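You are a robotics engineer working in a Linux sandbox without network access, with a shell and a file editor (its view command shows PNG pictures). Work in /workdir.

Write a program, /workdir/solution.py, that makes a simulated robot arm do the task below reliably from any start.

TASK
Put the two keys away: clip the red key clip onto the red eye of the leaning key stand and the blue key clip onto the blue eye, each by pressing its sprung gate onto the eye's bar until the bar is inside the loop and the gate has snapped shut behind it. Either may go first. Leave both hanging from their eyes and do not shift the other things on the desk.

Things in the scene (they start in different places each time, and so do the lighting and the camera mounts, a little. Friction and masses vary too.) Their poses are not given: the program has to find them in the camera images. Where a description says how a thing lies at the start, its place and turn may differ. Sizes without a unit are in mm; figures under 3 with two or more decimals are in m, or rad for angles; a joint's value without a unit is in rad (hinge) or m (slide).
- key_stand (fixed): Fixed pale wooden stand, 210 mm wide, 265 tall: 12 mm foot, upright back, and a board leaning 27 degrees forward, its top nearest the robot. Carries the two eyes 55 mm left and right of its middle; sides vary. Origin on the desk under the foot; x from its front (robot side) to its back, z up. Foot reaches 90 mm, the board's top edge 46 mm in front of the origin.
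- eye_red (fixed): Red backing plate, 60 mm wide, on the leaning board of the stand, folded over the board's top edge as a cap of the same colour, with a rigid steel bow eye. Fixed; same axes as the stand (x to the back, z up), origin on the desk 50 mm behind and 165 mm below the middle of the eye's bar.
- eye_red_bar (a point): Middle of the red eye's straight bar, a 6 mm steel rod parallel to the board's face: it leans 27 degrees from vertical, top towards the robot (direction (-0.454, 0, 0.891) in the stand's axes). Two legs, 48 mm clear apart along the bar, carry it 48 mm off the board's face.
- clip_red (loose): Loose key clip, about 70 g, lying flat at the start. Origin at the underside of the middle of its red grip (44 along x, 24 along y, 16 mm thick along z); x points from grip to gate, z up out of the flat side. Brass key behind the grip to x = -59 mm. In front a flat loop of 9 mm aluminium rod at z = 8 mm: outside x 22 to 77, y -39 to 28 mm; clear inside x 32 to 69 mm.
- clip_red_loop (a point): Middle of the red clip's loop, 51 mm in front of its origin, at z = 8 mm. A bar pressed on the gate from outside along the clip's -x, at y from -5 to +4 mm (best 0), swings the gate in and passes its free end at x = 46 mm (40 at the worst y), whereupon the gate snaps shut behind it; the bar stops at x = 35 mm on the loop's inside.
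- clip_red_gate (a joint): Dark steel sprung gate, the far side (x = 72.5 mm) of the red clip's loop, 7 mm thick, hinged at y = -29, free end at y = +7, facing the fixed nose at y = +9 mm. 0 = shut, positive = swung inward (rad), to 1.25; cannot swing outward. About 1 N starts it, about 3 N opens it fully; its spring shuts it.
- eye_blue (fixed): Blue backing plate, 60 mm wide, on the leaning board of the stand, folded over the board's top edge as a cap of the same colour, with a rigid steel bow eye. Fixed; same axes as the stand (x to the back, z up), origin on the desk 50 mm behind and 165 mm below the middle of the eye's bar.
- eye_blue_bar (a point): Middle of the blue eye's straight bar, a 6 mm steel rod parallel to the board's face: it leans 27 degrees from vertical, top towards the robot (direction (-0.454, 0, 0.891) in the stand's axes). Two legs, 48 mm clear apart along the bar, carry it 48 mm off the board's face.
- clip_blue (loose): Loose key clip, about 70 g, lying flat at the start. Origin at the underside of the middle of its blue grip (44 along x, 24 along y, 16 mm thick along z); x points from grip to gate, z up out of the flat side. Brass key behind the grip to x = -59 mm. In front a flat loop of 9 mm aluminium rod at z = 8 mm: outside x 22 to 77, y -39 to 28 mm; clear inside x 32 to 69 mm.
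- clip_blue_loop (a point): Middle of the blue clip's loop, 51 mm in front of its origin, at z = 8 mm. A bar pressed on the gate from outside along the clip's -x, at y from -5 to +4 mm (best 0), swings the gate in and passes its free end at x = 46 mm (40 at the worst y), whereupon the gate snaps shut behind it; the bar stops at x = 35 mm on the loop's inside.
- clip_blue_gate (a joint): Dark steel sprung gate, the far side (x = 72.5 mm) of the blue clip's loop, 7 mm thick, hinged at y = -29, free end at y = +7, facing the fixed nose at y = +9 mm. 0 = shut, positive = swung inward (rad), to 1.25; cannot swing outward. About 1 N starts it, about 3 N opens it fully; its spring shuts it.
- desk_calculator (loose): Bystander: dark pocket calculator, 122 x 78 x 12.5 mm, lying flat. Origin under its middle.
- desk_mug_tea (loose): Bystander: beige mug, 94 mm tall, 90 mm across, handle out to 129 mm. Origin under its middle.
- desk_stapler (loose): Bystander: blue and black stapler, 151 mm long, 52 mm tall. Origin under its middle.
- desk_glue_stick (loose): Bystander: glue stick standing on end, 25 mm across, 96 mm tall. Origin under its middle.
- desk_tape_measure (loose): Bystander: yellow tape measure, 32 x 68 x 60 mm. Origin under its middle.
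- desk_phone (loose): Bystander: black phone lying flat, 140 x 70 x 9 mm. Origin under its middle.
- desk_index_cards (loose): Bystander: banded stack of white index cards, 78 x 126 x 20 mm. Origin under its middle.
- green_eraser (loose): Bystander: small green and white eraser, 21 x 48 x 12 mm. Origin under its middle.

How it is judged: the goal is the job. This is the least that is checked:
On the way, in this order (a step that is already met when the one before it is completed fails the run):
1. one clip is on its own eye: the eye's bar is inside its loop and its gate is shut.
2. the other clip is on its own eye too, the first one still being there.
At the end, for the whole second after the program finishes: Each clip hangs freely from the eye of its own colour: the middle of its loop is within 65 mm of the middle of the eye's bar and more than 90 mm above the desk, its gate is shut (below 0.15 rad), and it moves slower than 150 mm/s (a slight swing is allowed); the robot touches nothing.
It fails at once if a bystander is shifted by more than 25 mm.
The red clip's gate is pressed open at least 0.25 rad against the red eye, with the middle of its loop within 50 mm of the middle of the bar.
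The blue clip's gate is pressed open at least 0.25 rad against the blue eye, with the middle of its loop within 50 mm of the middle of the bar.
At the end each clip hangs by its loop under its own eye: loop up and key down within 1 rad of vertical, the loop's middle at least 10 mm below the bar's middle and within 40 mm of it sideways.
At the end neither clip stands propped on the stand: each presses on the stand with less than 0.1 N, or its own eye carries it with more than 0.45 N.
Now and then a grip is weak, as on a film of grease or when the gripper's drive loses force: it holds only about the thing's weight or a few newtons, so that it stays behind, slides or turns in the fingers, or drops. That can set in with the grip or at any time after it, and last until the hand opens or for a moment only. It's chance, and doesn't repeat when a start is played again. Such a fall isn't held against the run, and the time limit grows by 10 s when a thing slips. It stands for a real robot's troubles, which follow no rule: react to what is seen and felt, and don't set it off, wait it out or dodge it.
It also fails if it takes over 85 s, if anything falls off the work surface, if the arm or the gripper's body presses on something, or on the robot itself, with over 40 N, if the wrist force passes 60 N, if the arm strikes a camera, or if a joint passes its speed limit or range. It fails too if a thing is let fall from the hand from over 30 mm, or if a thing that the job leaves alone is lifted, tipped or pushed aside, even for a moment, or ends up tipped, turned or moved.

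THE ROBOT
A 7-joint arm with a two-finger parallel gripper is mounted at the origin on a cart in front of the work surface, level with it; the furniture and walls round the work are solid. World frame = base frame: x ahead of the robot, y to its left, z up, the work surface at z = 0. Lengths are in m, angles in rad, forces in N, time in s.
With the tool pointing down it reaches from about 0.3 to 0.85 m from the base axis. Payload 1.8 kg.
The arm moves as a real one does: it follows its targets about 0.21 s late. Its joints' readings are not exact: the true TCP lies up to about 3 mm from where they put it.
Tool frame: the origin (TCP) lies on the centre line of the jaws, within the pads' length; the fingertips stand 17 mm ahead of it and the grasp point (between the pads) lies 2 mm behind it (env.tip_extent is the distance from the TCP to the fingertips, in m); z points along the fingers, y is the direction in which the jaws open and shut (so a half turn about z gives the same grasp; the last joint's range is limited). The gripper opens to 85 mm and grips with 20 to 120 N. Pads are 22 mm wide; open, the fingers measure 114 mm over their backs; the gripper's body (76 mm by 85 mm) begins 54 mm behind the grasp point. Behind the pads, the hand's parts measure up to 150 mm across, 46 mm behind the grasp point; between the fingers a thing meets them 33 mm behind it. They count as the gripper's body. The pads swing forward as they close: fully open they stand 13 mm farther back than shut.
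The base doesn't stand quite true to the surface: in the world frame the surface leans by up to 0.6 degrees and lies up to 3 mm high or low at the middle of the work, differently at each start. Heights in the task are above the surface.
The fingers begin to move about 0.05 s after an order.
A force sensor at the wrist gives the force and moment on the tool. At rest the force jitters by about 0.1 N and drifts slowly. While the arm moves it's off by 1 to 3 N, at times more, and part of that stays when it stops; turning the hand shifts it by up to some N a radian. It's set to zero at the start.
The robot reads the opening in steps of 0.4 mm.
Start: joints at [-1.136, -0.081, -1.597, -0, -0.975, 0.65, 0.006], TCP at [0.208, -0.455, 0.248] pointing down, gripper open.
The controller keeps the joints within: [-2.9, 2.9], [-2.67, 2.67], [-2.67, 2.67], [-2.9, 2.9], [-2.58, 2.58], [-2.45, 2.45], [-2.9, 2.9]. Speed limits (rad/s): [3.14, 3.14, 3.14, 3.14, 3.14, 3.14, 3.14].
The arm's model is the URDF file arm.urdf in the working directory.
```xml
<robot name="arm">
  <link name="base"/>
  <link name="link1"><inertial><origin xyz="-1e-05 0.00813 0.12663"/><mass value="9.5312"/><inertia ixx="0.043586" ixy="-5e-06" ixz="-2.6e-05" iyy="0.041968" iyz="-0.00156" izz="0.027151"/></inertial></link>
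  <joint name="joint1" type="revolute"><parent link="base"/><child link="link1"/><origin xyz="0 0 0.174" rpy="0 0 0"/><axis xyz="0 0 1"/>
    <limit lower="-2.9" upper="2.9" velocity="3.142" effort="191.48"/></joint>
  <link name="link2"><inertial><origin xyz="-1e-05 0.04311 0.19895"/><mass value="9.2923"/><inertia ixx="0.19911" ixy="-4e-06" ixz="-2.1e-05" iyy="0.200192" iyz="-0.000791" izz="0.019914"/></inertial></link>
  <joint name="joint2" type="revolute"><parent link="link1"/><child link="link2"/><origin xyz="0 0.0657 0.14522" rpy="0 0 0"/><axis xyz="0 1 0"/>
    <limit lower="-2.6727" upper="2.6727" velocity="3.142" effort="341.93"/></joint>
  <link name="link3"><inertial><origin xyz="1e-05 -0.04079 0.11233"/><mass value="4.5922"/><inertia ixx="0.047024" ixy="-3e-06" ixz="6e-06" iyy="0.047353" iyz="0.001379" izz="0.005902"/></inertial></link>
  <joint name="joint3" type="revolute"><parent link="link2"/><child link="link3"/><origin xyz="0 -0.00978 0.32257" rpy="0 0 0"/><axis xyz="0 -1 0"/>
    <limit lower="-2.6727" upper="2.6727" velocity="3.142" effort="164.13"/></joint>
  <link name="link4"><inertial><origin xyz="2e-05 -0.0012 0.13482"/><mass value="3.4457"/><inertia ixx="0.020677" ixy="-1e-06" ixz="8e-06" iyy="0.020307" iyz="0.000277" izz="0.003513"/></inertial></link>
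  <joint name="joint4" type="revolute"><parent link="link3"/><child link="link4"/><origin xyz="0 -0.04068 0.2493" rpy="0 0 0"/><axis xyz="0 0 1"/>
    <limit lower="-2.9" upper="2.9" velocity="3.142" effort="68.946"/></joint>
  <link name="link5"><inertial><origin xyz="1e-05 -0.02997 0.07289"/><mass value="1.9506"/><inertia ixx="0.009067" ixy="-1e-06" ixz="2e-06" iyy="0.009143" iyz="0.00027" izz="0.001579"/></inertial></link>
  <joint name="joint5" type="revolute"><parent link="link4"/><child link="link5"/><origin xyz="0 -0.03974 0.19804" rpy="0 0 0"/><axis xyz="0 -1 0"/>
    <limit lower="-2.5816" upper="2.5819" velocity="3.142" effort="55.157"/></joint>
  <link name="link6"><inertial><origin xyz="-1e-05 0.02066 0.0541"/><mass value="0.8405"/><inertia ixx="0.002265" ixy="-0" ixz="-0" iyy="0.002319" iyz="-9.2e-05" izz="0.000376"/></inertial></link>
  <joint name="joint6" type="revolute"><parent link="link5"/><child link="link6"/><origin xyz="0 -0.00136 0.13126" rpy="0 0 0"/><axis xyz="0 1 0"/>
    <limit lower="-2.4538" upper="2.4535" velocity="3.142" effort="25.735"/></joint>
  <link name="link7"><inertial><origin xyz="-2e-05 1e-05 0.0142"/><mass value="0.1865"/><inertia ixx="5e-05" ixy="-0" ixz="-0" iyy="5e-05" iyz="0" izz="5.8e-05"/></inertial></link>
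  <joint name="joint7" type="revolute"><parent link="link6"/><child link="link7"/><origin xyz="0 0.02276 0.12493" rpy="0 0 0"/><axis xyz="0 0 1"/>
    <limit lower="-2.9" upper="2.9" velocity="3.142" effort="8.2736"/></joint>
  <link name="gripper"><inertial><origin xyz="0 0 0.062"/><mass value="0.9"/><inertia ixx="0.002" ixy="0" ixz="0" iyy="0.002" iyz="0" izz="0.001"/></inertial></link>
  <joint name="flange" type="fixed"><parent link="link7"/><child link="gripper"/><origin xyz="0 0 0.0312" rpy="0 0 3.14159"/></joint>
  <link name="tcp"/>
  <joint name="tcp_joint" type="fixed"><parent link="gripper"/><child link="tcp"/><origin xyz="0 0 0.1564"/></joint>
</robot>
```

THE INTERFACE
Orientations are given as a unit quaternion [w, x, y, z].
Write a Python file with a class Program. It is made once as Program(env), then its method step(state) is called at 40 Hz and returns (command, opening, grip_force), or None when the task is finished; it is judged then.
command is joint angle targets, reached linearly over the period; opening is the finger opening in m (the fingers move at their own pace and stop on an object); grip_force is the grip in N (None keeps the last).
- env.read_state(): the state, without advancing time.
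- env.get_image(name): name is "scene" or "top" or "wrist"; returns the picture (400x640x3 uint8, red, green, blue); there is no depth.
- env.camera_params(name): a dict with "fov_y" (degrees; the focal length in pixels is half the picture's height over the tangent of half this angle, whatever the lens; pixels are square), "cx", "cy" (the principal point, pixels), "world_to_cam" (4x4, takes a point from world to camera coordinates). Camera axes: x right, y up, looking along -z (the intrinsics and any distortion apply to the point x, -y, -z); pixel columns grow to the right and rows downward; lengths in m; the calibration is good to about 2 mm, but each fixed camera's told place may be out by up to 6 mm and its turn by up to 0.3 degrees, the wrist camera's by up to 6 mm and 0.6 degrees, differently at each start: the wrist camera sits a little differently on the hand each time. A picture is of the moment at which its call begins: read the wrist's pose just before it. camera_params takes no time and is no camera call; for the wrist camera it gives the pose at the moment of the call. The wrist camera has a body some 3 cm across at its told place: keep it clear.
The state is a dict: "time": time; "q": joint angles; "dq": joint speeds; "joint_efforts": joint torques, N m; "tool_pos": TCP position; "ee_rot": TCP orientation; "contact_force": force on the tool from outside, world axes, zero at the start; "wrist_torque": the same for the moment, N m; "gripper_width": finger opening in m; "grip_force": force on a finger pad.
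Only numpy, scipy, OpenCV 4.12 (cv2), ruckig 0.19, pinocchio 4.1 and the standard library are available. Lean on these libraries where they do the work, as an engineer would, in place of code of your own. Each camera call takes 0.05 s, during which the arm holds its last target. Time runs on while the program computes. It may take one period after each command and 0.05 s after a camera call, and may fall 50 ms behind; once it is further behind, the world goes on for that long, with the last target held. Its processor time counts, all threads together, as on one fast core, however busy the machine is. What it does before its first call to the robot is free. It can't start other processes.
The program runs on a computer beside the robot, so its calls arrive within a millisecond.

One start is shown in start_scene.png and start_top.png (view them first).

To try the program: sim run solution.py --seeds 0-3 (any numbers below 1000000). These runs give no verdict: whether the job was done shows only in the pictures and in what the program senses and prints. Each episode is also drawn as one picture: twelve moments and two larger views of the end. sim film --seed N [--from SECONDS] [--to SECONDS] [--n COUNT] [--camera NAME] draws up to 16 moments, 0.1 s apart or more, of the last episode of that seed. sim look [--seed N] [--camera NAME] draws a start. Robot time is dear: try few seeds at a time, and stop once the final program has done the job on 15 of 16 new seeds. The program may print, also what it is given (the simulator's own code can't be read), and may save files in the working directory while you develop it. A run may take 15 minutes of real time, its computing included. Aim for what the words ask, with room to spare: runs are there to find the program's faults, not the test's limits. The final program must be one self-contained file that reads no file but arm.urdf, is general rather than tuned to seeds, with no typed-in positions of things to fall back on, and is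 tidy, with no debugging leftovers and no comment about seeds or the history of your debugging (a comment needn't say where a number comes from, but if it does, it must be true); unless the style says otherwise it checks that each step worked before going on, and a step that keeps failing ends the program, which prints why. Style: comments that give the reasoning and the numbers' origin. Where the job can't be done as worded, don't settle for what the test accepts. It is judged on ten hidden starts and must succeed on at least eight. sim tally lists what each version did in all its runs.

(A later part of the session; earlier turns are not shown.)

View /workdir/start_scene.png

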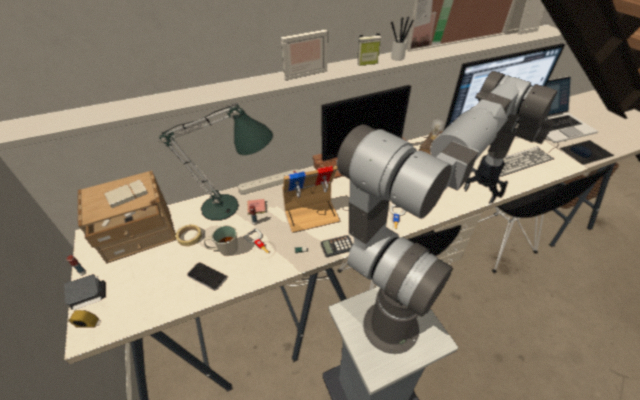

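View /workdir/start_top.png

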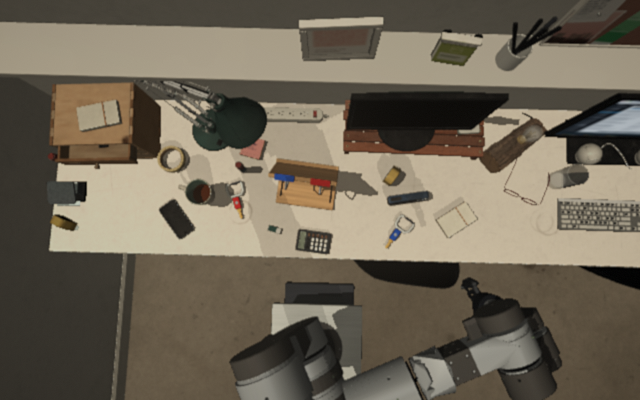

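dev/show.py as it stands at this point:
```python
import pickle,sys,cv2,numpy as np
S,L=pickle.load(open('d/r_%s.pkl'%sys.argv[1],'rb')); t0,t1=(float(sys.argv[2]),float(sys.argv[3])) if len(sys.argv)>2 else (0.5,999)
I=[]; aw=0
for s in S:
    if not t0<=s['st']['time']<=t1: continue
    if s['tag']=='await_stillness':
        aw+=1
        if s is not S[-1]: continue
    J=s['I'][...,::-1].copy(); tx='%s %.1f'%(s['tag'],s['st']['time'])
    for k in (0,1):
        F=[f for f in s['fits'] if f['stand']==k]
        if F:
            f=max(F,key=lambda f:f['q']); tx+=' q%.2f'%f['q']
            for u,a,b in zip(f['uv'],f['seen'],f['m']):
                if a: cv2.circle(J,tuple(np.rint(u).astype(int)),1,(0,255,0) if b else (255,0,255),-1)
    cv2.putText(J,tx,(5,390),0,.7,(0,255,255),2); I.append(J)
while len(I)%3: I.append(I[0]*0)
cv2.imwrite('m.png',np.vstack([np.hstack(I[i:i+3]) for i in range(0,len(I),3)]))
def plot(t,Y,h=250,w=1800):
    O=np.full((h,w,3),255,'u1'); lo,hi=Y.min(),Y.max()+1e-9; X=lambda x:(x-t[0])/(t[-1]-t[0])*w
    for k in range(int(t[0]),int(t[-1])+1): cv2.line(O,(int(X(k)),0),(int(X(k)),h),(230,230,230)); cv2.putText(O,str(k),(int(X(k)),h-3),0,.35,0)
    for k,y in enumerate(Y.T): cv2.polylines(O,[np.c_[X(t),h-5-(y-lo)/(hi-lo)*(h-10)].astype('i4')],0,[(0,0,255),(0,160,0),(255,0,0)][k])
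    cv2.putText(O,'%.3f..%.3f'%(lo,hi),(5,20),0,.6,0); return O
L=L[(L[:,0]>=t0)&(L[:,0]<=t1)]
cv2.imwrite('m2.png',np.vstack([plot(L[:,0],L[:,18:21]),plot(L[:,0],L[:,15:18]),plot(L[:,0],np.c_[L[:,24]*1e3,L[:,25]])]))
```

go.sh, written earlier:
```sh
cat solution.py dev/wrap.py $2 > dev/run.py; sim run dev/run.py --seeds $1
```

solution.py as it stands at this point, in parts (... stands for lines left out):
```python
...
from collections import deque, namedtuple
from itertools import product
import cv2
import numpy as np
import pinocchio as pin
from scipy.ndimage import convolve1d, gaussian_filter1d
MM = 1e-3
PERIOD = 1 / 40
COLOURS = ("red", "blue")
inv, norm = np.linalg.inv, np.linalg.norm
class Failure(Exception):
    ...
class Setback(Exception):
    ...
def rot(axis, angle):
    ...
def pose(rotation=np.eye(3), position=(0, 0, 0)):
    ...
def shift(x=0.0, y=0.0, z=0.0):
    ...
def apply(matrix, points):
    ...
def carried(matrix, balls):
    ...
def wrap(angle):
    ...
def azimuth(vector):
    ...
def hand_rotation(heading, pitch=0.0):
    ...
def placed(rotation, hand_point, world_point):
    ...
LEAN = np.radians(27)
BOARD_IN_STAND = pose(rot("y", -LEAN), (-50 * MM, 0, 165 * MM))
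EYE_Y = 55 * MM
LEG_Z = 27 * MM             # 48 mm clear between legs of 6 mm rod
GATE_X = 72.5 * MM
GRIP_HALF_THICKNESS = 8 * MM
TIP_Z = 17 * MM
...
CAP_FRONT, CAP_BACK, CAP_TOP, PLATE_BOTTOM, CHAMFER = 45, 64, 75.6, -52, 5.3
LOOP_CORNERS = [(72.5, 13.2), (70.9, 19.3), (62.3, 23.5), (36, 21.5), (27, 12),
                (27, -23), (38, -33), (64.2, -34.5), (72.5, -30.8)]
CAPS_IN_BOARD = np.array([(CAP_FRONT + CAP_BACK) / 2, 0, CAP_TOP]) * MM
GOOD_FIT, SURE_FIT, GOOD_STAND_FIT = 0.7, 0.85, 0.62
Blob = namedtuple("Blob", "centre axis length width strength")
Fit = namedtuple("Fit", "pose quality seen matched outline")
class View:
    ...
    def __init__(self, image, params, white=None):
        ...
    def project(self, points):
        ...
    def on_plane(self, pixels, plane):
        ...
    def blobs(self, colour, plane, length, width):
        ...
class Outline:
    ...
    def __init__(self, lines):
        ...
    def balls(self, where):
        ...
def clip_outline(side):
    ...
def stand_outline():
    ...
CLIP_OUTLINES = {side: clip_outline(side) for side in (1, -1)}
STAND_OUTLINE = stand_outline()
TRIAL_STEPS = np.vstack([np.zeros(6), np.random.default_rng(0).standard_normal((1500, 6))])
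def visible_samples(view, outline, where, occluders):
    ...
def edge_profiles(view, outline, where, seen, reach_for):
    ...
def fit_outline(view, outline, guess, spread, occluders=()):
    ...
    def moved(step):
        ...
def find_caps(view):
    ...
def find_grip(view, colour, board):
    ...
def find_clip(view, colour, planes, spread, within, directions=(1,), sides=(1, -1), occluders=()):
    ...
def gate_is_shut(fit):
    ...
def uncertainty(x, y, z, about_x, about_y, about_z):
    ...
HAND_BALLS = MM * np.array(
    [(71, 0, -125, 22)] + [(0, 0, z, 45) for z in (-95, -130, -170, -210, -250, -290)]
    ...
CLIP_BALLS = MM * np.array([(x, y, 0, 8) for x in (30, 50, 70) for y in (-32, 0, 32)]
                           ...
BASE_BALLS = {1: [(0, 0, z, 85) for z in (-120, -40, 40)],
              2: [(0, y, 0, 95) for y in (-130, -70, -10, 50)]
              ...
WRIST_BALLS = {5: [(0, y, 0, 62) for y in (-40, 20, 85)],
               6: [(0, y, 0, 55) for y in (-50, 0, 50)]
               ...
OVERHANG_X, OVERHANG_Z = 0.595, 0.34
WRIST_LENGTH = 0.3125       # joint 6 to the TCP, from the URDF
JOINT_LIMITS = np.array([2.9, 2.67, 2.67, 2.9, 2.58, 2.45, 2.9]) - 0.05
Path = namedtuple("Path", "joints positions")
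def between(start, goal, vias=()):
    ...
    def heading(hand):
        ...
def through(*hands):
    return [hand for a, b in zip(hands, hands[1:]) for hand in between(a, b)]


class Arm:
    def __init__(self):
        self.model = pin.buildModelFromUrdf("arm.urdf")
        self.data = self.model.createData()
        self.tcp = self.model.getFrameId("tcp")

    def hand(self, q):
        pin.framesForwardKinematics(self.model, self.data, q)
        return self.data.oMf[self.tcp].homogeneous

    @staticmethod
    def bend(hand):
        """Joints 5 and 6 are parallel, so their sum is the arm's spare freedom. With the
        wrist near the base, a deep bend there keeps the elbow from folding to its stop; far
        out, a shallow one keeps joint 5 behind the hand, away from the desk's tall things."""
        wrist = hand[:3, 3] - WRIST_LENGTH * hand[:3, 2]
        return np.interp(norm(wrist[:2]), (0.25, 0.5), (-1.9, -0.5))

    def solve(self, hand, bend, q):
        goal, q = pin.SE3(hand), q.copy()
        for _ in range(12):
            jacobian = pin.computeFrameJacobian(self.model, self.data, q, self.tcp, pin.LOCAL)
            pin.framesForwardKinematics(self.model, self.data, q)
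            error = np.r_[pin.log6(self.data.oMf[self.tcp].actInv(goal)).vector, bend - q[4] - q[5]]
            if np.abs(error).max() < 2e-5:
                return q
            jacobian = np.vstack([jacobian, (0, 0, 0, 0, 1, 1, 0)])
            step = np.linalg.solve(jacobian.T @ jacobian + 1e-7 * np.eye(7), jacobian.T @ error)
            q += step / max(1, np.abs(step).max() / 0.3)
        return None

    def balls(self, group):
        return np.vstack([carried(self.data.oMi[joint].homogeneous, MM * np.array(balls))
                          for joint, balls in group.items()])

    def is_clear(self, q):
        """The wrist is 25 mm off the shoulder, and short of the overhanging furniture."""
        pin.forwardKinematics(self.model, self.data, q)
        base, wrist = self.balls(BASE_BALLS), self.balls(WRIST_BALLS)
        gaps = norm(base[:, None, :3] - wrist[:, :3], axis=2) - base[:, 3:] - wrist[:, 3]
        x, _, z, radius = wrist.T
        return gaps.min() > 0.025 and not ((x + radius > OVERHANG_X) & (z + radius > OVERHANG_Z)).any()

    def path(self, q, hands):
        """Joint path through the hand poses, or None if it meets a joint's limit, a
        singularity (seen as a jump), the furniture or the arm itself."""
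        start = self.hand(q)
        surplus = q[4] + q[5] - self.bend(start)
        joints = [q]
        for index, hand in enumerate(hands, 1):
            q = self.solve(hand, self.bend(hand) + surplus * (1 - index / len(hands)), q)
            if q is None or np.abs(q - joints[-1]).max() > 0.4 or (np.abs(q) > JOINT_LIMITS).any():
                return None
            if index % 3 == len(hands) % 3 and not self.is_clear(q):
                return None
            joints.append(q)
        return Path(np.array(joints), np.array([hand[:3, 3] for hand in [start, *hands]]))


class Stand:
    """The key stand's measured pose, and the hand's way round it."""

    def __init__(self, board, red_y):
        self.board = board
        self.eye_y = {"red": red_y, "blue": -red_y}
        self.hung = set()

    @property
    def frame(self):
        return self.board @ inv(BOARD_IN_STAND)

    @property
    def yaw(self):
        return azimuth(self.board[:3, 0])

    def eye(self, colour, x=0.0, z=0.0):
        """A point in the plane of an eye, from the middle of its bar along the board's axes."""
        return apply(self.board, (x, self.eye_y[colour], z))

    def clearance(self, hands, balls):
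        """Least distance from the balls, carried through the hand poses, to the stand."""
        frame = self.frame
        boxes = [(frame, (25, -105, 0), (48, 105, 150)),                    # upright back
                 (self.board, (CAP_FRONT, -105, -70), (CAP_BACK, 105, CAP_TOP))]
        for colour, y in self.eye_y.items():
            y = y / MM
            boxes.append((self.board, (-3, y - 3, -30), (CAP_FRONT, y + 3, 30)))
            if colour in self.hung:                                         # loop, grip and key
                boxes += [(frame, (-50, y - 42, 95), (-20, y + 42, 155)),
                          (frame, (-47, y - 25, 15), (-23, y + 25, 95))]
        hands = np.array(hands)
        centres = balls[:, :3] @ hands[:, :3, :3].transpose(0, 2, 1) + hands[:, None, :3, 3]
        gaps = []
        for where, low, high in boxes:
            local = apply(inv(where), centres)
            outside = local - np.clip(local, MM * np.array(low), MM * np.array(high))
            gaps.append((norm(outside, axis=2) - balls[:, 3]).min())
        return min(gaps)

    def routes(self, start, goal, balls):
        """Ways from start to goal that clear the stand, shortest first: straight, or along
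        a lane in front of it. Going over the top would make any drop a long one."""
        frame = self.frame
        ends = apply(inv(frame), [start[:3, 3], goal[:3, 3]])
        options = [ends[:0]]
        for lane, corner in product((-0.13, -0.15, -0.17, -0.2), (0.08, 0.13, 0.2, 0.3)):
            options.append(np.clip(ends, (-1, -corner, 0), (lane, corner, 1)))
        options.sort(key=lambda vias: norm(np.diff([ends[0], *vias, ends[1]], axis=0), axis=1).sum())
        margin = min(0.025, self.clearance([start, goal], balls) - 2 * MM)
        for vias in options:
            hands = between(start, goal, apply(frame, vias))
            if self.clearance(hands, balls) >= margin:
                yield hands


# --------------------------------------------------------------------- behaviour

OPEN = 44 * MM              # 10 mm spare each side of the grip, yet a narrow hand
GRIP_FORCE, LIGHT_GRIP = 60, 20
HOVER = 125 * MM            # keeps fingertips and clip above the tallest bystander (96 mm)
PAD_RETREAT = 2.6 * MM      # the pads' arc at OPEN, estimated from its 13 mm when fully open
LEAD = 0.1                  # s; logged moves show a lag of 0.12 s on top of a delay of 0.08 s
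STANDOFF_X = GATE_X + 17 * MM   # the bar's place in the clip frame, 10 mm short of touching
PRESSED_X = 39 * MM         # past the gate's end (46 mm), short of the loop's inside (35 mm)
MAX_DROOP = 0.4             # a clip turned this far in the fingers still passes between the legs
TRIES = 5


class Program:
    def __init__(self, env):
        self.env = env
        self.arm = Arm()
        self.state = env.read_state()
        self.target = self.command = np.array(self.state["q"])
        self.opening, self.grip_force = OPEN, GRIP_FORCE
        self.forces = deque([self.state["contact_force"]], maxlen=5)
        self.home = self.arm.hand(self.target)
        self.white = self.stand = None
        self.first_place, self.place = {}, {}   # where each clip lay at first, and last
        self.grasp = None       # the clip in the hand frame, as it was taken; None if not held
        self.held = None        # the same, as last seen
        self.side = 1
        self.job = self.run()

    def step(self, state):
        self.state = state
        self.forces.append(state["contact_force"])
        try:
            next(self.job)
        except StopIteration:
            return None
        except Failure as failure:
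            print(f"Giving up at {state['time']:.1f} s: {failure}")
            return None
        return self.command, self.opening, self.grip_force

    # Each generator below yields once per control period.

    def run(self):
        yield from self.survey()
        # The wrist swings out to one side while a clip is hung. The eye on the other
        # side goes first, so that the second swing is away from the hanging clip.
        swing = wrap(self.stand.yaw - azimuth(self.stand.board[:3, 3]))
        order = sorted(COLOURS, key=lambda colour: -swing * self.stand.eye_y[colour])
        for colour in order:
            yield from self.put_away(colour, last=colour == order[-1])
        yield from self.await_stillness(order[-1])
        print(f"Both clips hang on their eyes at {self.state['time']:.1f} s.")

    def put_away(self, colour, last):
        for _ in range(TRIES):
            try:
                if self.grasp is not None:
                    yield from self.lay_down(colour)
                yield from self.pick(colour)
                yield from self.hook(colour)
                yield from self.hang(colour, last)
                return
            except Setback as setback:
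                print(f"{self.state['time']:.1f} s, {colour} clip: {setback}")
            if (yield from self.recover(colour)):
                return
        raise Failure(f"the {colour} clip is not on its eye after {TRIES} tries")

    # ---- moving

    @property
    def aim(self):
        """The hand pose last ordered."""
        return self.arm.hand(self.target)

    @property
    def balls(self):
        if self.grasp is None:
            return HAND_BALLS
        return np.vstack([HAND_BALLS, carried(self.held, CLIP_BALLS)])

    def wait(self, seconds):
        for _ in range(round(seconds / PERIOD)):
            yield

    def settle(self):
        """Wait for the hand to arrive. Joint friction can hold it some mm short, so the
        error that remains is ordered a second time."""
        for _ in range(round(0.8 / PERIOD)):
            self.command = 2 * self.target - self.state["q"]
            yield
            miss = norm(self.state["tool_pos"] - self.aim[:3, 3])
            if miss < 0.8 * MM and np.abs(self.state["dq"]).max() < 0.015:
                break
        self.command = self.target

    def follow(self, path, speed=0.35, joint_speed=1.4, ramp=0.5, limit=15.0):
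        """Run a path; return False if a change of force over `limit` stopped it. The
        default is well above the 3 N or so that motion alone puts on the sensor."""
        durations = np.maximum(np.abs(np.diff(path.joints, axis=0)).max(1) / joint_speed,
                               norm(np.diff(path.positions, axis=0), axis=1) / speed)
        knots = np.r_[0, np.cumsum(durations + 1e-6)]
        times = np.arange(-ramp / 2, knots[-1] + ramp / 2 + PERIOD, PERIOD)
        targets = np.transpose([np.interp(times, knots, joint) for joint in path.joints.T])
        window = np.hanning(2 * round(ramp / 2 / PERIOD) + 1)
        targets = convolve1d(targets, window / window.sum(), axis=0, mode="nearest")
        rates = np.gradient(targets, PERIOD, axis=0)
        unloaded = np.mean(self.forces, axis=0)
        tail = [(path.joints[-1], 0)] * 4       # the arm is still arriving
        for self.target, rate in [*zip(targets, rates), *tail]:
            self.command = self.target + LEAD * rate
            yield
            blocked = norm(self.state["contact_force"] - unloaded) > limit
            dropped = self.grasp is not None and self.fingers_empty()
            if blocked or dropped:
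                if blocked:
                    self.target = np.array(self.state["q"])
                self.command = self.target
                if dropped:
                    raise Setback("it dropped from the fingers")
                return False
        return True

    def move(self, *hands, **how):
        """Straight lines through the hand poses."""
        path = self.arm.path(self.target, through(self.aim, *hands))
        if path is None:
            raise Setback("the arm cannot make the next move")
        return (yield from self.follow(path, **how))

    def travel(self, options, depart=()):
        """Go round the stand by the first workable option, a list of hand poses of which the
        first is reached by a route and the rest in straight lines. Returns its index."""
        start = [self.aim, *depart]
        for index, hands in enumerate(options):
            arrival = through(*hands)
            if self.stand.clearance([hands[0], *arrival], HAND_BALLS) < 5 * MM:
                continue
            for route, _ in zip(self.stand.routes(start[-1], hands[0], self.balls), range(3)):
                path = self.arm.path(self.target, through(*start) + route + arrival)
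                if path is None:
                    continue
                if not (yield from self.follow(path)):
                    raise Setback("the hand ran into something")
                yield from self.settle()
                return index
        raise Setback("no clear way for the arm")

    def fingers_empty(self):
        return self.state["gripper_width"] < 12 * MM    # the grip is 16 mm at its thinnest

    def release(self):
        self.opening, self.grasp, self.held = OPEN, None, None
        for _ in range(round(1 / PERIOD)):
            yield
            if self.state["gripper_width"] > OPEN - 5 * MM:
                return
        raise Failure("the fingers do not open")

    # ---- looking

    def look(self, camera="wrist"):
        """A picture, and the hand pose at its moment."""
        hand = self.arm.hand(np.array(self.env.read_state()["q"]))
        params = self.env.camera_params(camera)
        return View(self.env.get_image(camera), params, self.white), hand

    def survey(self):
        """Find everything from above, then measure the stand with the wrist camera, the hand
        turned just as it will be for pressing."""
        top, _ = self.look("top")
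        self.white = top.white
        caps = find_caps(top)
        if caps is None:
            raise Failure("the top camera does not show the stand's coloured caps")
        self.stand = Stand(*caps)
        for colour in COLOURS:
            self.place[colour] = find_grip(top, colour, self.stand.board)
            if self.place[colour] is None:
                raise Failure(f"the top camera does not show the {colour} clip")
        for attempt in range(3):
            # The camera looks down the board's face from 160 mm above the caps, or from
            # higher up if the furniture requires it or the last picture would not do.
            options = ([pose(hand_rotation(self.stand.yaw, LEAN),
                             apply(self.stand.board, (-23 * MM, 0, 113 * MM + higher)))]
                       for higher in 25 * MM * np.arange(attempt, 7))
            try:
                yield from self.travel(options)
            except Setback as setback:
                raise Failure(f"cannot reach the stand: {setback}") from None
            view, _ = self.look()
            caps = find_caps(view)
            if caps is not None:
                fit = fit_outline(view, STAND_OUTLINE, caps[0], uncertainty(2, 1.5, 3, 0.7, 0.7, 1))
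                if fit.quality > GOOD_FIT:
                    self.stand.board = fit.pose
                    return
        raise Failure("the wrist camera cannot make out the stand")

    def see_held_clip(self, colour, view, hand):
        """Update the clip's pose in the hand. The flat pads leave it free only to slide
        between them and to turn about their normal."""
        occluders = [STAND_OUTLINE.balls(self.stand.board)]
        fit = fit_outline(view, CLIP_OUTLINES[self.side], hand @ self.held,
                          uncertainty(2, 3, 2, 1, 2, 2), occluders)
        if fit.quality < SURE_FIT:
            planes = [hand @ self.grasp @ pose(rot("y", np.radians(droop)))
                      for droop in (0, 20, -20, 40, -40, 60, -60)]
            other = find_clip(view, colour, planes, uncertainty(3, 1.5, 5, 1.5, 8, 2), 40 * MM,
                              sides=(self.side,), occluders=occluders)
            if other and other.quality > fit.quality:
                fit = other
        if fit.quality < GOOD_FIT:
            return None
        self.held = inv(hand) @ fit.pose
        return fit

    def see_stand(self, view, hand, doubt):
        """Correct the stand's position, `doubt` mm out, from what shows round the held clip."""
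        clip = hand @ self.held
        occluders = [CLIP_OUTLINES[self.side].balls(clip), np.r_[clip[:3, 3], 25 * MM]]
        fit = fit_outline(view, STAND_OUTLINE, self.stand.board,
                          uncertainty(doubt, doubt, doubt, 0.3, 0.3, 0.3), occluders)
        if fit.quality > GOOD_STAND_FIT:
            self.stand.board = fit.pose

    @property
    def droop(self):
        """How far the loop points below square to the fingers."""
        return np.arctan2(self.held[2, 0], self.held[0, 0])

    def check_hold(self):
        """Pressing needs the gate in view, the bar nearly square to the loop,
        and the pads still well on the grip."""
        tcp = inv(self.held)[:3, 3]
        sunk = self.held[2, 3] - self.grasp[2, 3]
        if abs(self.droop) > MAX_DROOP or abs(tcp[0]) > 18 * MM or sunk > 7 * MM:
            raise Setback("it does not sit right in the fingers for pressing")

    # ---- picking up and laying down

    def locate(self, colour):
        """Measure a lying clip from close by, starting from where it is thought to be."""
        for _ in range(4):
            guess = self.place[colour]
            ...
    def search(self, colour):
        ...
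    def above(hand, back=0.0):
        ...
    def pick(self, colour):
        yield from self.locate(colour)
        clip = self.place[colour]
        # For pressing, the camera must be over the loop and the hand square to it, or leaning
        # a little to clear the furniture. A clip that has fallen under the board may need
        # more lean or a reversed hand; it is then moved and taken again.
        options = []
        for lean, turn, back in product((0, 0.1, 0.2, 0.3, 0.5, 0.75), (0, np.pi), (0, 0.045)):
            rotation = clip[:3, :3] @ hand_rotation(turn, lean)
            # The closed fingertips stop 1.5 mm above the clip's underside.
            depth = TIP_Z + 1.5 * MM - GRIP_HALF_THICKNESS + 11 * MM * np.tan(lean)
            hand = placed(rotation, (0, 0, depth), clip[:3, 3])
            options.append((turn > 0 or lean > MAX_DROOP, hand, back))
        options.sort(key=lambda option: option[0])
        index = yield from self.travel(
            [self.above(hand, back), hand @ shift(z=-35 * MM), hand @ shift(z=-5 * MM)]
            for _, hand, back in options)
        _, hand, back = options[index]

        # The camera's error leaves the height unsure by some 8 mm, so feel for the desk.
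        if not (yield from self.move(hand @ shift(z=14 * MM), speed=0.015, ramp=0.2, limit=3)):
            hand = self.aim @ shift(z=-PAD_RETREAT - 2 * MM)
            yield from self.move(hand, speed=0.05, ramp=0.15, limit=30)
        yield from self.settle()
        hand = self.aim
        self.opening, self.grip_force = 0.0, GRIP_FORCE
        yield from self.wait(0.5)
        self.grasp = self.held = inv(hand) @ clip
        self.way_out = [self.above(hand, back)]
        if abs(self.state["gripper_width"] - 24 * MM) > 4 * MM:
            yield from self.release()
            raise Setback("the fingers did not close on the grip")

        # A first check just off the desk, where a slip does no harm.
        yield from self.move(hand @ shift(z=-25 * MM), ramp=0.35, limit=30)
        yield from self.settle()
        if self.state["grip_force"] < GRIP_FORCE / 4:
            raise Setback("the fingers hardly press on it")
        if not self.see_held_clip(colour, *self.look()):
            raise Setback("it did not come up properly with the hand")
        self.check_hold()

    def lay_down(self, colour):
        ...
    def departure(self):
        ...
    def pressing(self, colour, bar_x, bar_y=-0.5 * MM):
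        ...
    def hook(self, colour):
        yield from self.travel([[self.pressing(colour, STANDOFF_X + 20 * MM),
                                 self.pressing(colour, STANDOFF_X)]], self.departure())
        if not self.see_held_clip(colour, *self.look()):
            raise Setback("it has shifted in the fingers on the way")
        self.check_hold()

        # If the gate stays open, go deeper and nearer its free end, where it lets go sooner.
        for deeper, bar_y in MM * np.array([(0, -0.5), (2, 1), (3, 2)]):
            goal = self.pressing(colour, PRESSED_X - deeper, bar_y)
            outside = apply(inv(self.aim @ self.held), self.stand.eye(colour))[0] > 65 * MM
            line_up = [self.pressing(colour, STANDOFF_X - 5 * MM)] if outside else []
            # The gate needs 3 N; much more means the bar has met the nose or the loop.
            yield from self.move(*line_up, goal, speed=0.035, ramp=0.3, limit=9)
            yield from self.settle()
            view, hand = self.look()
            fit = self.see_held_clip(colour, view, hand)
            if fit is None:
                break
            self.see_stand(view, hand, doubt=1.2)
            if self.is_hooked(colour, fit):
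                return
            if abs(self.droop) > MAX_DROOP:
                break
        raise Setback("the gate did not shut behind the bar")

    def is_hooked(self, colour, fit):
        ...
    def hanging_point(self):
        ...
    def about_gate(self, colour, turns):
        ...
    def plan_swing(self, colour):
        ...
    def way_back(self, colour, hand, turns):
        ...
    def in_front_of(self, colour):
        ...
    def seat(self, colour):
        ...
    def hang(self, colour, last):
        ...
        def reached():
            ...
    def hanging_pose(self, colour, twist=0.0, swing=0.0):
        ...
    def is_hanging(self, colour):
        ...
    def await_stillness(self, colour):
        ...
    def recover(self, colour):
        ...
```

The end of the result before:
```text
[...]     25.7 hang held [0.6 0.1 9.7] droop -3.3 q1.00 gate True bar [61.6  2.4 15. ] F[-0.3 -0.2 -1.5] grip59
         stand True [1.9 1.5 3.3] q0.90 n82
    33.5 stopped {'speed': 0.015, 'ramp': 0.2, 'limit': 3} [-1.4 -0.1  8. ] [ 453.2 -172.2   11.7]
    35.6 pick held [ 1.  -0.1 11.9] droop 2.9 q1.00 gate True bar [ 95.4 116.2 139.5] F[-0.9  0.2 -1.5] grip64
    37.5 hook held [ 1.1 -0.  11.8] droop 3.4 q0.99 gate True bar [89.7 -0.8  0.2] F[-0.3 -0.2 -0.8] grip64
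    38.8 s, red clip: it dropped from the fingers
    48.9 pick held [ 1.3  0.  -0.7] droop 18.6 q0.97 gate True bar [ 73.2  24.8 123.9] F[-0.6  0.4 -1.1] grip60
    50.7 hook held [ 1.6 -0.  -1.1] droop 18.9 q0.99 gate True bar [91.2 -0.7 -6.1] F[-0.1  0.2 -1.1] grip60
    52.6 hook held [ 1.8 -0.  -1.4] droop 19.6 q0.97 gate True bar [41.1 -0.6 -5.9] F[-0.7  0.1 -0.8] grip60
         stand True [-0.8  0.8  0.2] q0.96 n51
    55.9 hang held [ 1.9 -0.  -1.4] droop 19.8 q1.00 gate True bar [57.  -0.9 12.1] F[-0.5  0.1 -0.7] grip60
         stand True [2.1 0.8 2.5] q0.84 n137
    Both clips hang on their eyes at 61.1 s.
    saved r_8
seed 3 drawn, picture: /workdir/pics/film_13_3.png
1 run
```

```bash
cd /workdir; python3 dev/show.py 8 0.5 62; python3 - <<'E'
import pickle,numpy as np
from solution import *
np.set_printoptions(precision=2,suppress=True,linewidth=170)
S,L=pickle.load(open('d/r_8.pkl','rb')); a=Arm()
for l in L[(L[:,0]>1.8)&(L[:,0]<3.4)|(L[:,0]>8)&(L[:,0]<10.7)][::3]: print('%.2f'%l[0],(l[15:18]-a.hand(l[1:8])[:3,3])*1e3,l[20].round(1),(l[8:15]-l[1:8])*1e3)
E
python3 dev/show.py 8 11 62
```

View /workdir/m.png

```text
1.82 [-12.93 -21.95   4.97] -0.5 [-26.15 -18.35   6.67 -33.37 -25.29   2.34  52.85]
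1.89 [ -8.35 -13.53   4.61] -2.2 [-15.27 -14.45   5.56 -22.   -19.     1.05  34.63]
1.97 [-4.   -6.59  4.61] -0.6 [ -6.72  -9.8    5.41 -11.62 -11.89   0.41  17.14]
2.04 [-1.11 -2.89  4.4 ] -0.2 [-2.37 -6.25  5.17 -5.31 -6.26  0.19  6.36]
2.12 [-0.46 -1.66  3.15] -0.4 [-1.28 -4.09  3.69 -3.02 -3.68  0.36  2.17]
2.19 [-0.45 -1.18  2.  ] -0.8 [-1.13 -2.8   2.31 -2.01 -2.59  0.4   0.78]
2.27 [-0.26 -0.85  1.29] -0.3 [-0.99 -1.79  1.44 -1.19 -1.46  0.39  0.16]
2.34 [-0.02 -0.15  0.06] -0.7 [-0.37 -0.08  0.06  0.05  0.13  0.32 -0.17]
2.42 [-0.35  0.3  -0.98] -0.5 [ 0.02  0.94 -0.99  0.38  0.3   0.45 -0.19]
2.49 [-0.15  0.25 -0.68] -0.6 [ 0.1   0.77 -0.66  0.36  0.4   0.32 -0.19]
2.67 [-0.15  0.24 -0.71] -0.8 [ 0.06  0.82 -0.68  0.39  0.44  0.33 -0.28]
2.74 [ 0.25  0.21 -0.66] -0.7 [-1.46  1.83 -0.25  2.28  1.6   1.49 -4.19]
2.82 [ 2.15 -0.33  0.1 ] -0.6 [ -9.51   5.85   2.2   11.32   5.85   5.78 -20.6 ]
2.89 [ 6.29 -2.69  2.41] -0.3 [-26.51  12.47   7.61  27.47  13.12  11.   -50.23]
2.97 [ 8.14 -6.82  4.73] -0.8 [-49.62  16.03  12.79  43.2   15.46  16.43 -86.85]
3.04 [ 8.09 -9.73  6.27] -0.3 [ -69.89   15.57   15.51   56.32   13.41   18.72 -116.99]
3.12 [  7.36 -11.37   7.25] -0.3 [ -81.24   11.43   15.7    62.37    9.61   16.22 -133.16]
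3.19 [  6.78 -11.57   7.64] -1.0 [ -84.41    6.28   14.21   63.38    6.57   11.32 -138.93]
3.27 [  6.55 -11.28   7.69] -0.7 [ -84.08    1.65   12.27   62.21    4.69    5.91 -140.8 ]
3.34 [  6.46 -11.11   7.82] -1.3 [ -82.78   -3.22   10.11   59.86    3.08    0.41 -141.42]
8.01 [-0.08  0.14  1.46] -0.3 [ 0.38 -2.21  0.61 -0.   -1.43  1.42 -0.13]
8.08 [-0.08  0.13  1.46] -0.1 [ 0.32 -2.23  0.59  0.06 -1.42  1.43 -0.11]
8.16 [0.07 0.03 0.03] 5.2 [ 0.02  0.42  0.56 -0.05  0.17  0.67 -0.1 ]
8.23 [ 0.15 -0.1  -1.4 ] 8.3 [-0.28  2.77  0.17 -0.14  1.64 -0.39 -0.07]
8.31 [ 0.33 -0.34 -4.25] 8.8 [-0.79  7.16 -0.96 -0.45  4.48 -3.06  0.09]
8.38 [ 0.33 -0.38 -4.53] 4.3 [-0.89  7.08 -1.71 -0.43  4.91 -3.8   0.14]
8.46 [ 0.5  -0.35 -4.36] 0.2 [-0.97  6.44 -2.14 -0.48  5.07 -4.31  0.26]
8.53 [ 0.71 -0.32 -3.85] -0.7 [-1.08  5.58 -2.1  -0.52  5.11 -4.    0.3 ]
8.61 [-0.44 -0.97 -2.76] -1.0 [-0.99  3.24 -2.31 -0.44  2.39 -1.7   0.3 ]
8.68 [-1.12 -1.56 -0.71] -0.0 [-1.06 -0.37 -2.01 -0.55 -0.76  0.82  0.31]
8.76 [-0.45 -1.11  0.42] -0.0 [-0.93 -2.1  -1.65 -0.56 -0.78  0.58  0.3 ]
8.83 [-1.13 -1.55 -0.22] -0.5 [-1.08 -1.59 -2.38 -0.47 -1.06  0.85  0.31]
8.91 [-0.92 -1.4  -0.02] -0.8 [-1.01 -1.7  -2.08 -0.48 -1.01  0.79  0.3 ]
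8.98 [ 0.11 -0.84  0.86] -0.5 [-1.   -1.81 -0.32 -0.51 -0.91  0.71  0.31]
9.06 [ 0.66 -0.59  1.33] -0.5 [-1.05 -1.82  0.68 -0.54 -0.92  0.73  0.3 ]
9.13 [ 0.48 -0.56  1.24] -0.8 [-0.85 -1.75  0.58 -0.53 -1.01  0.82  0.3 ]
9.21 [ 0.31 -0.26  0.96] -0.2 [-0.28 -1.16  0.68 -0.5  -0.9   0.7   0.3 ]
9.28 [-0.14 -0.27  0.41] -0.4 [ 0.09 -0.3   0.55 -0.49 -1.    0.82  0.3 ]
9.36 [-0.32 -0.35  0.06] -0.7 [ 0.11  0.26  0.48 -0.48 -1.    0.79  0.11]
9.43 [-0.11 -0.25  0.22] -0.4 [ 0.1   0.12  0.66 -0.52 -0.98  0.54  0.09]
9.51 [0.94 0.37 0.91] -0.2 [ 0.21 -0.53  1.29 -0.64 -0.31 -0.55  0.08]
9.58 [0.76 0.27 0.52] 7.1 [ 0.15 -0.19  0.82 -0.59 -0.06 -0.8   0.07]
9.66 [0.76 0.27 0.54] 2.0 [ 0.15 -0.11  0.97 -0.57 -0.03 -0.56  0.09]
9.73 [0.76 0.27 0.54] 2.3 [ 0.12 -0.07  1.01 -0.54 -0.03 -0.51  0.07]
9.81 [0.77 0.27 0.54] 2.2 [ 0.14 -0.06  1.02 -0.57 -0.03 -0.5   0.09]
9.88 [ 0.81  0.16 -0.59] 2.4 [-0.07  1.6   0.48 -0.68  1.07 -1.59  0.15]
9.96 [ 1.12 -0.44 -7.05] 2.2 [-1.31 11.01 -2.72 -1.23  7.41 -7.93  0.45]
10.03 [  0.37  -1.65 -16.57] -3.3 [ -2.81  23.32  -9.24  -1.66  16.34 -15.47   0.51]
10.11 [ -3.81  -3.35 -16.08] -2.8 [ -2.18  20.5  -10.96  -0.64  10.83  -8.82   0.45]
10.18 [-0.05 -0.48 -5.42] -0.8 [-0.47  7.27 -3.5  -0.81  5.48 -4.55  0.18]
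10.26 [3.66 1.97 1.11] 0.6 [ 0.31  0.01  1.78 -0.89  4.42 -3.72  0.04]
10.33 [1.37 0.72 0.48] -1.3 [ 0.18 -0.09  0.66 -0.47  1.78 -1.09  0.02]
10.41 [-0.62 -0.11 -0.26] -2.5 [ 0.13  0.36 -0.01  0.39 -0.57  0.77  0.01]
10.48 [0.74 0.68 0.9 ] -0.7 [ 0.28 -0.42  1.43  0.22 -0.02 -0.07 -0.02]
10.56 [-0.42 -0.02  0.03] -1.6 [ 0.13  0.13  0.34  0.36 -0.72  0.72 -0.01]
10.68 [0.47 0.49 0.74] -1.3 [ 0.22 -0.34  1.21  0.22 -0.23  0.18 -0.02]
```

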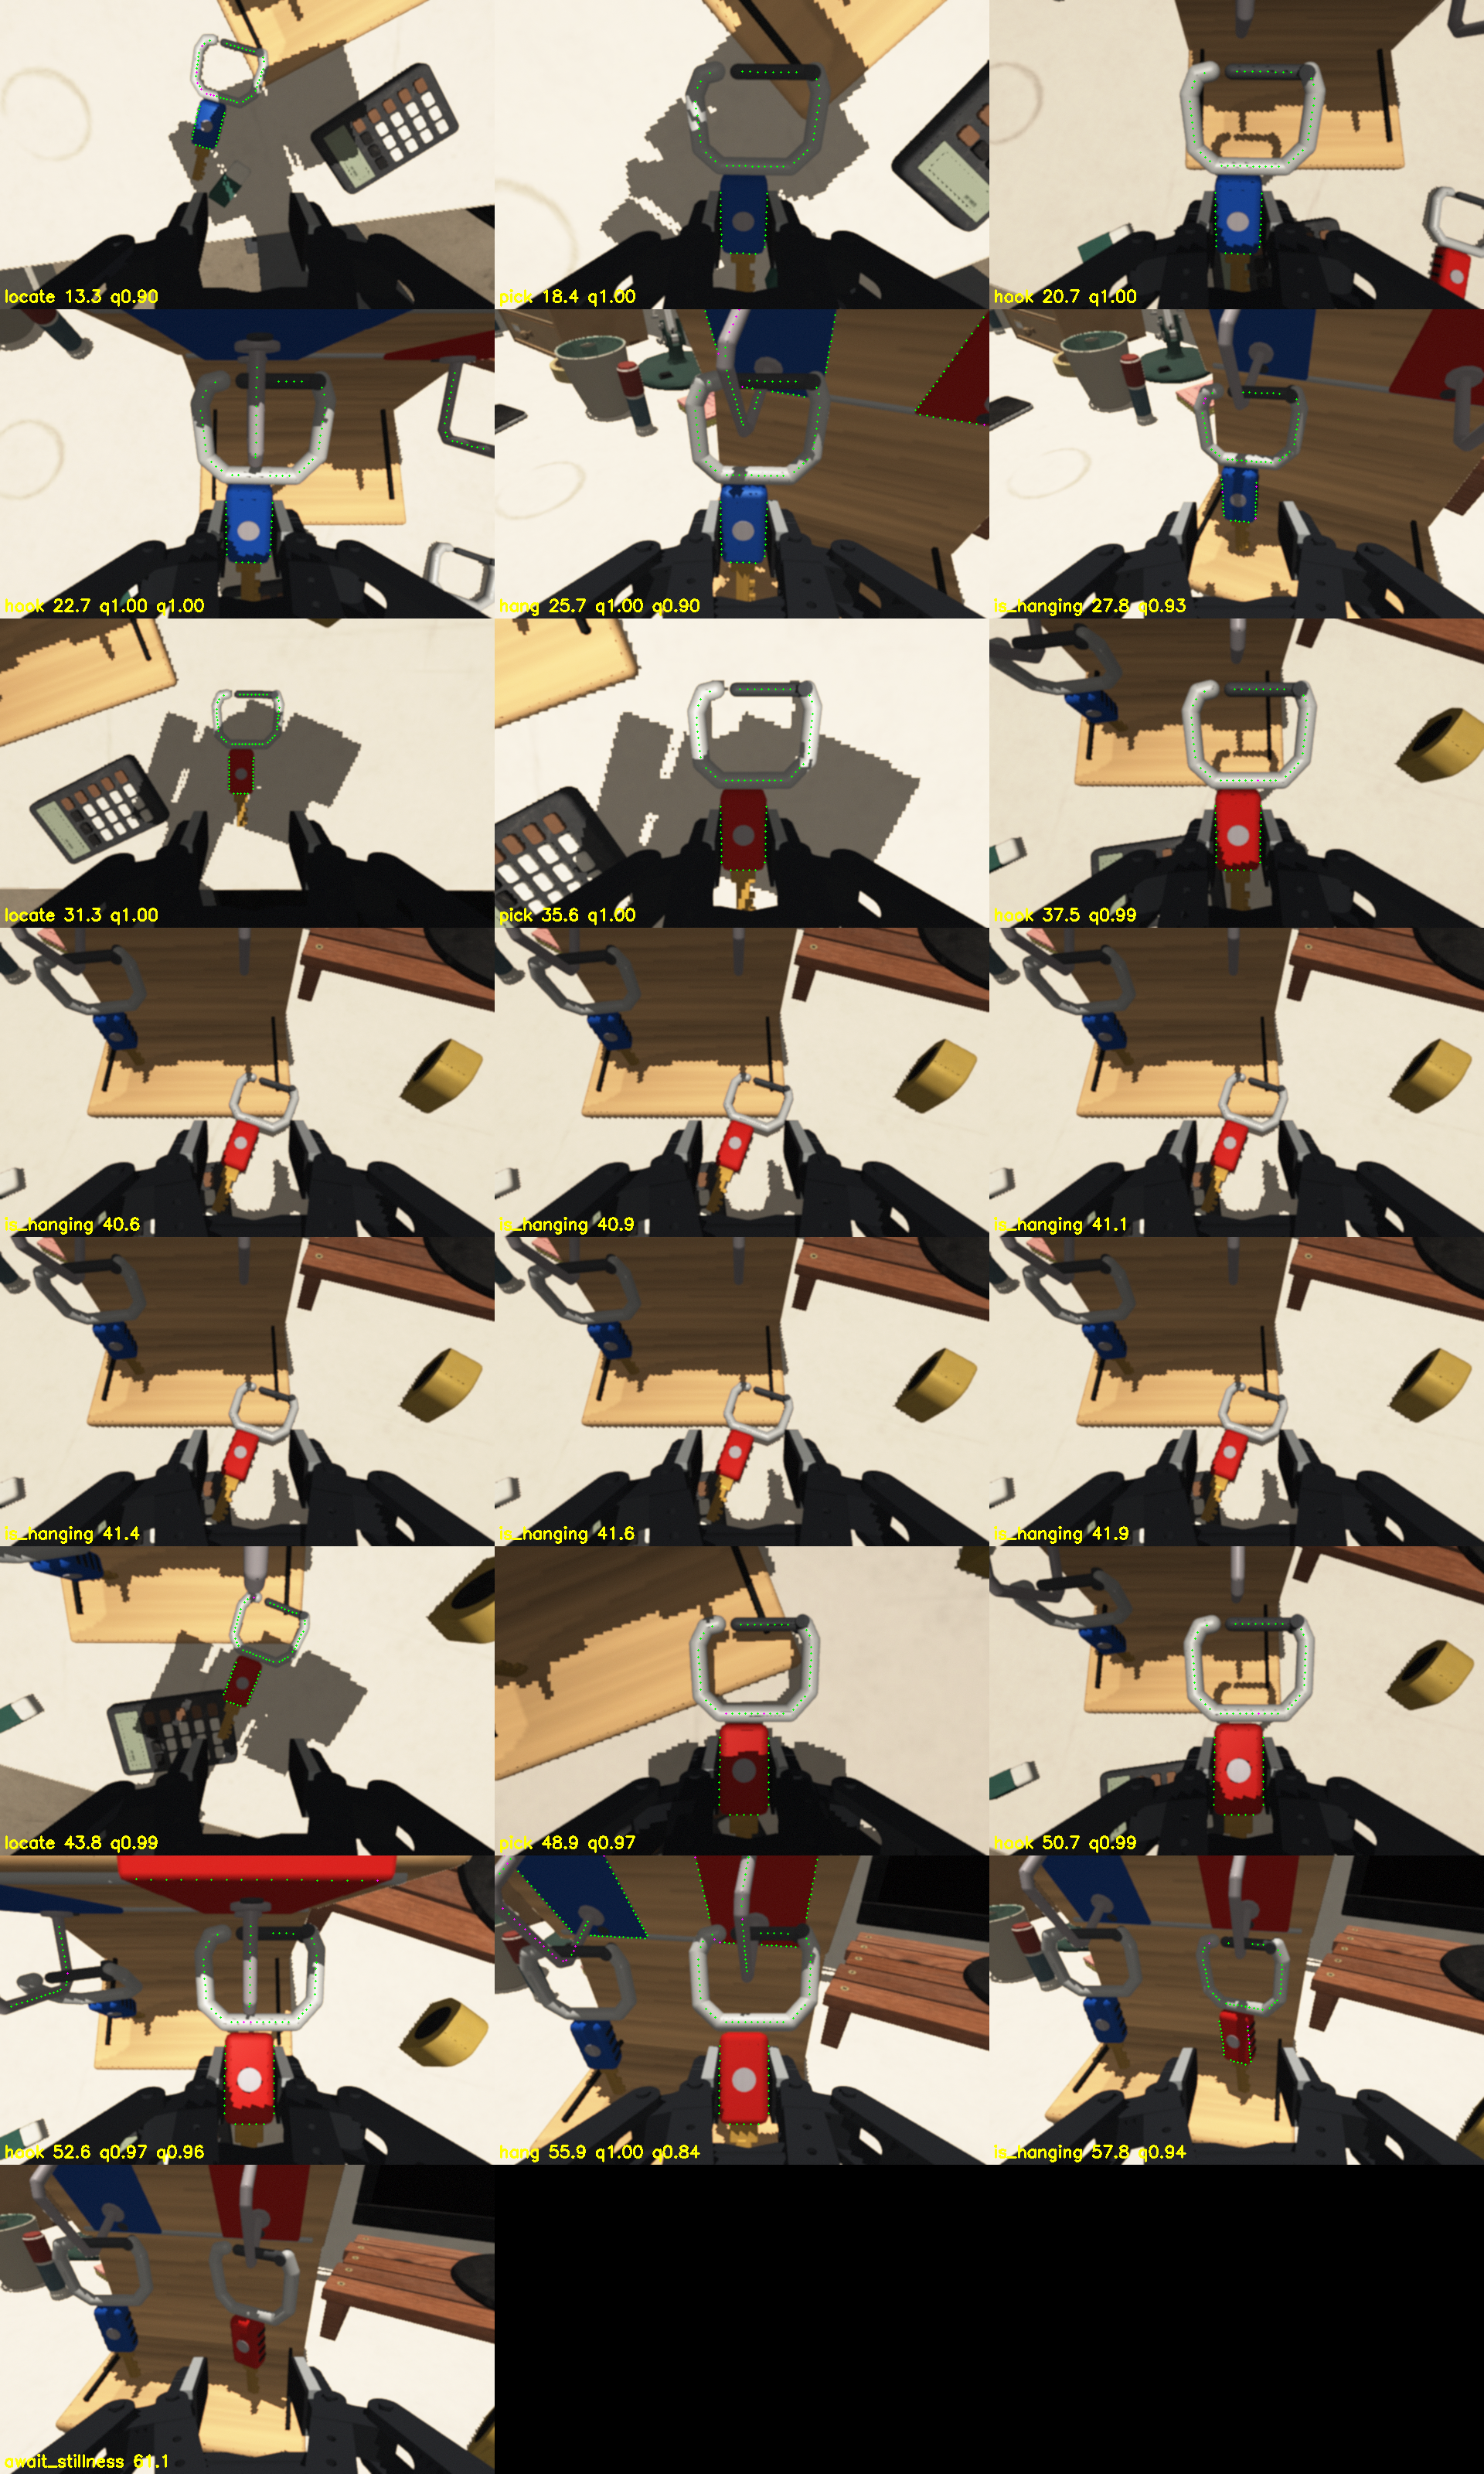

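```bash
cd /workdir; python3 - <<'E'
exec(open('dev/ed.py').read())
span("    def check_hold(self):","    # ---- picking",'''    def check_hold(self, colour):
        """Pressing needs the bar nearly square to the loop, the pads still well on the grip,
        and the camera clear of the board's top edge."""
        slid = inv(self.held)[0, 3]
        sunk = self.held[2, 3] - self.grasp[2, 3]
        if (abs(self.droop) > MAX_DROOP or abs(slid) > 18 * MM or sunk > 7 * MM
                or self.stand.clearance([self.pressing(colour, PRESSED_X)], HAND_BALLS) < 5 * MM):
            raise Setback("it does not sit right in the fingers for pressing")

''')
rep("self.check_hold()","self.check_hold(colour)",2)
rep('''            if abs(self.droop) > MAX_DROOP:
                break
''','''            self.check_hold(colour)
''')
save()
import pickle
S,L=pickle.load(open('d/r_8.pkl','rb')); print([(s['tag'],round(s['st']['time'],1),[round(f['q'],2) for f in s['fits']]) for s in S[:5]])
E
t(){ (cat dev/inj.py; echo "FAULTS=$2") > dev/f.py; sh dev/go.sh $1 dev/f.py; }; t 4 "[('hook',1,.7,-.0002,.25),('off',3,0,-.007,0)]"
```

```text
[('survey', 0.0, []), ('survey', 2.5, [np.float64(0.95)]), ('locate', 5.7, [np.float64(1.0), np.float64(0.51), np.float64(0.48), np.float64(0.45)]), ('pick', 10.6, [np.float64(1.0)]), ('locate', 13.3, [np.float64(0.9), np.float64(0.59), np.float64(0.48), np.float64(0.52)])]
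seed 4: ran (39.15 s, 0.05 s of it while the program computed)
  peaks (forces smoothed over 0.04 s; joint_speed as a share of its limit): {'wrist_N': 10.74, 'joint_speed': 0.45}
  printed:
    6.6 stopped {'speed': 0.015, 'ramp': 0.2, 'limit': 3} [ 1.6 -0.   6.7] [401.1 402.   17.9]
    8.6 pick held [ 1.  -0.2 18.2] droop -0.6 q0.96 gate True bar [-226.  -349.3  137.1] F[ 1.5 -0.2 -1.8] grip61
    10.9 hook held [ 1.1 -0.2 18.1] droop -0.4 q1.00 gate True bar [89.9 -0.5  0.9] F[ 0.3  0.3 -1.2] grip61
    12.9 hook held [ 1.1 -0.2 18.1] droop -0.4 q0.98 gate True bar [39.  -0.5  0.2] F[ 0.4 -0.1 -0.9] grip61
         stand True [-0.4  0.7 -0.7] q1.00 n51
    15.4 hang held [ 1.3 -0.2 17.8] droop 0.0 q1.00 gate True bar [60.4 -2.4 15.7] F[ 0.3  0.3 -1. ] grip61
         stand True [6.  2.2 4.7] q0.78 n120
    22.9 stopped {'speed': 0.015, 'ramp': 0.2, 'limit': 3} [ 0.9  0.6 11.2] [ 495.9 -317.5   18.5]
    25.5 pick held [ 0.8 -0.2 17.4] droop -1.0 q0.96 gate True bar [128.7 430.1 128.9] F[ 1.4 -0.8 -0.7] grip61
    28.6 hook held [ 1.  -0.1 17.2] droop -0.4 q1.00 gate True bar [89.4  0.   1.8] F[ 0.1 -0.2 -0.7] grip61
    30.7 hook held [ 1.  -0.1 17.4] droop -0.2 q0.98 gate True bar [38.8 -1.2  0.3] F[ 0.5  0.5 -1.4] grip61
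         stand True [1.6 0.  0.1] q0.96 n49
    32.8 hang held [ 1.1 -0.1 17. ] droop 0.1 q1.00 gate True bar [60.7 -2.2 15.6] F[-0.1  0.2 -1. ] grip61
         stand True [5.6 2.  5.1] q0.78 n113
    Both clips hang on their eyes at 37.8 s.
    saved r_9
seed 4 drawn, picture: /workdir/pics/film_14_4.png
1 run
```

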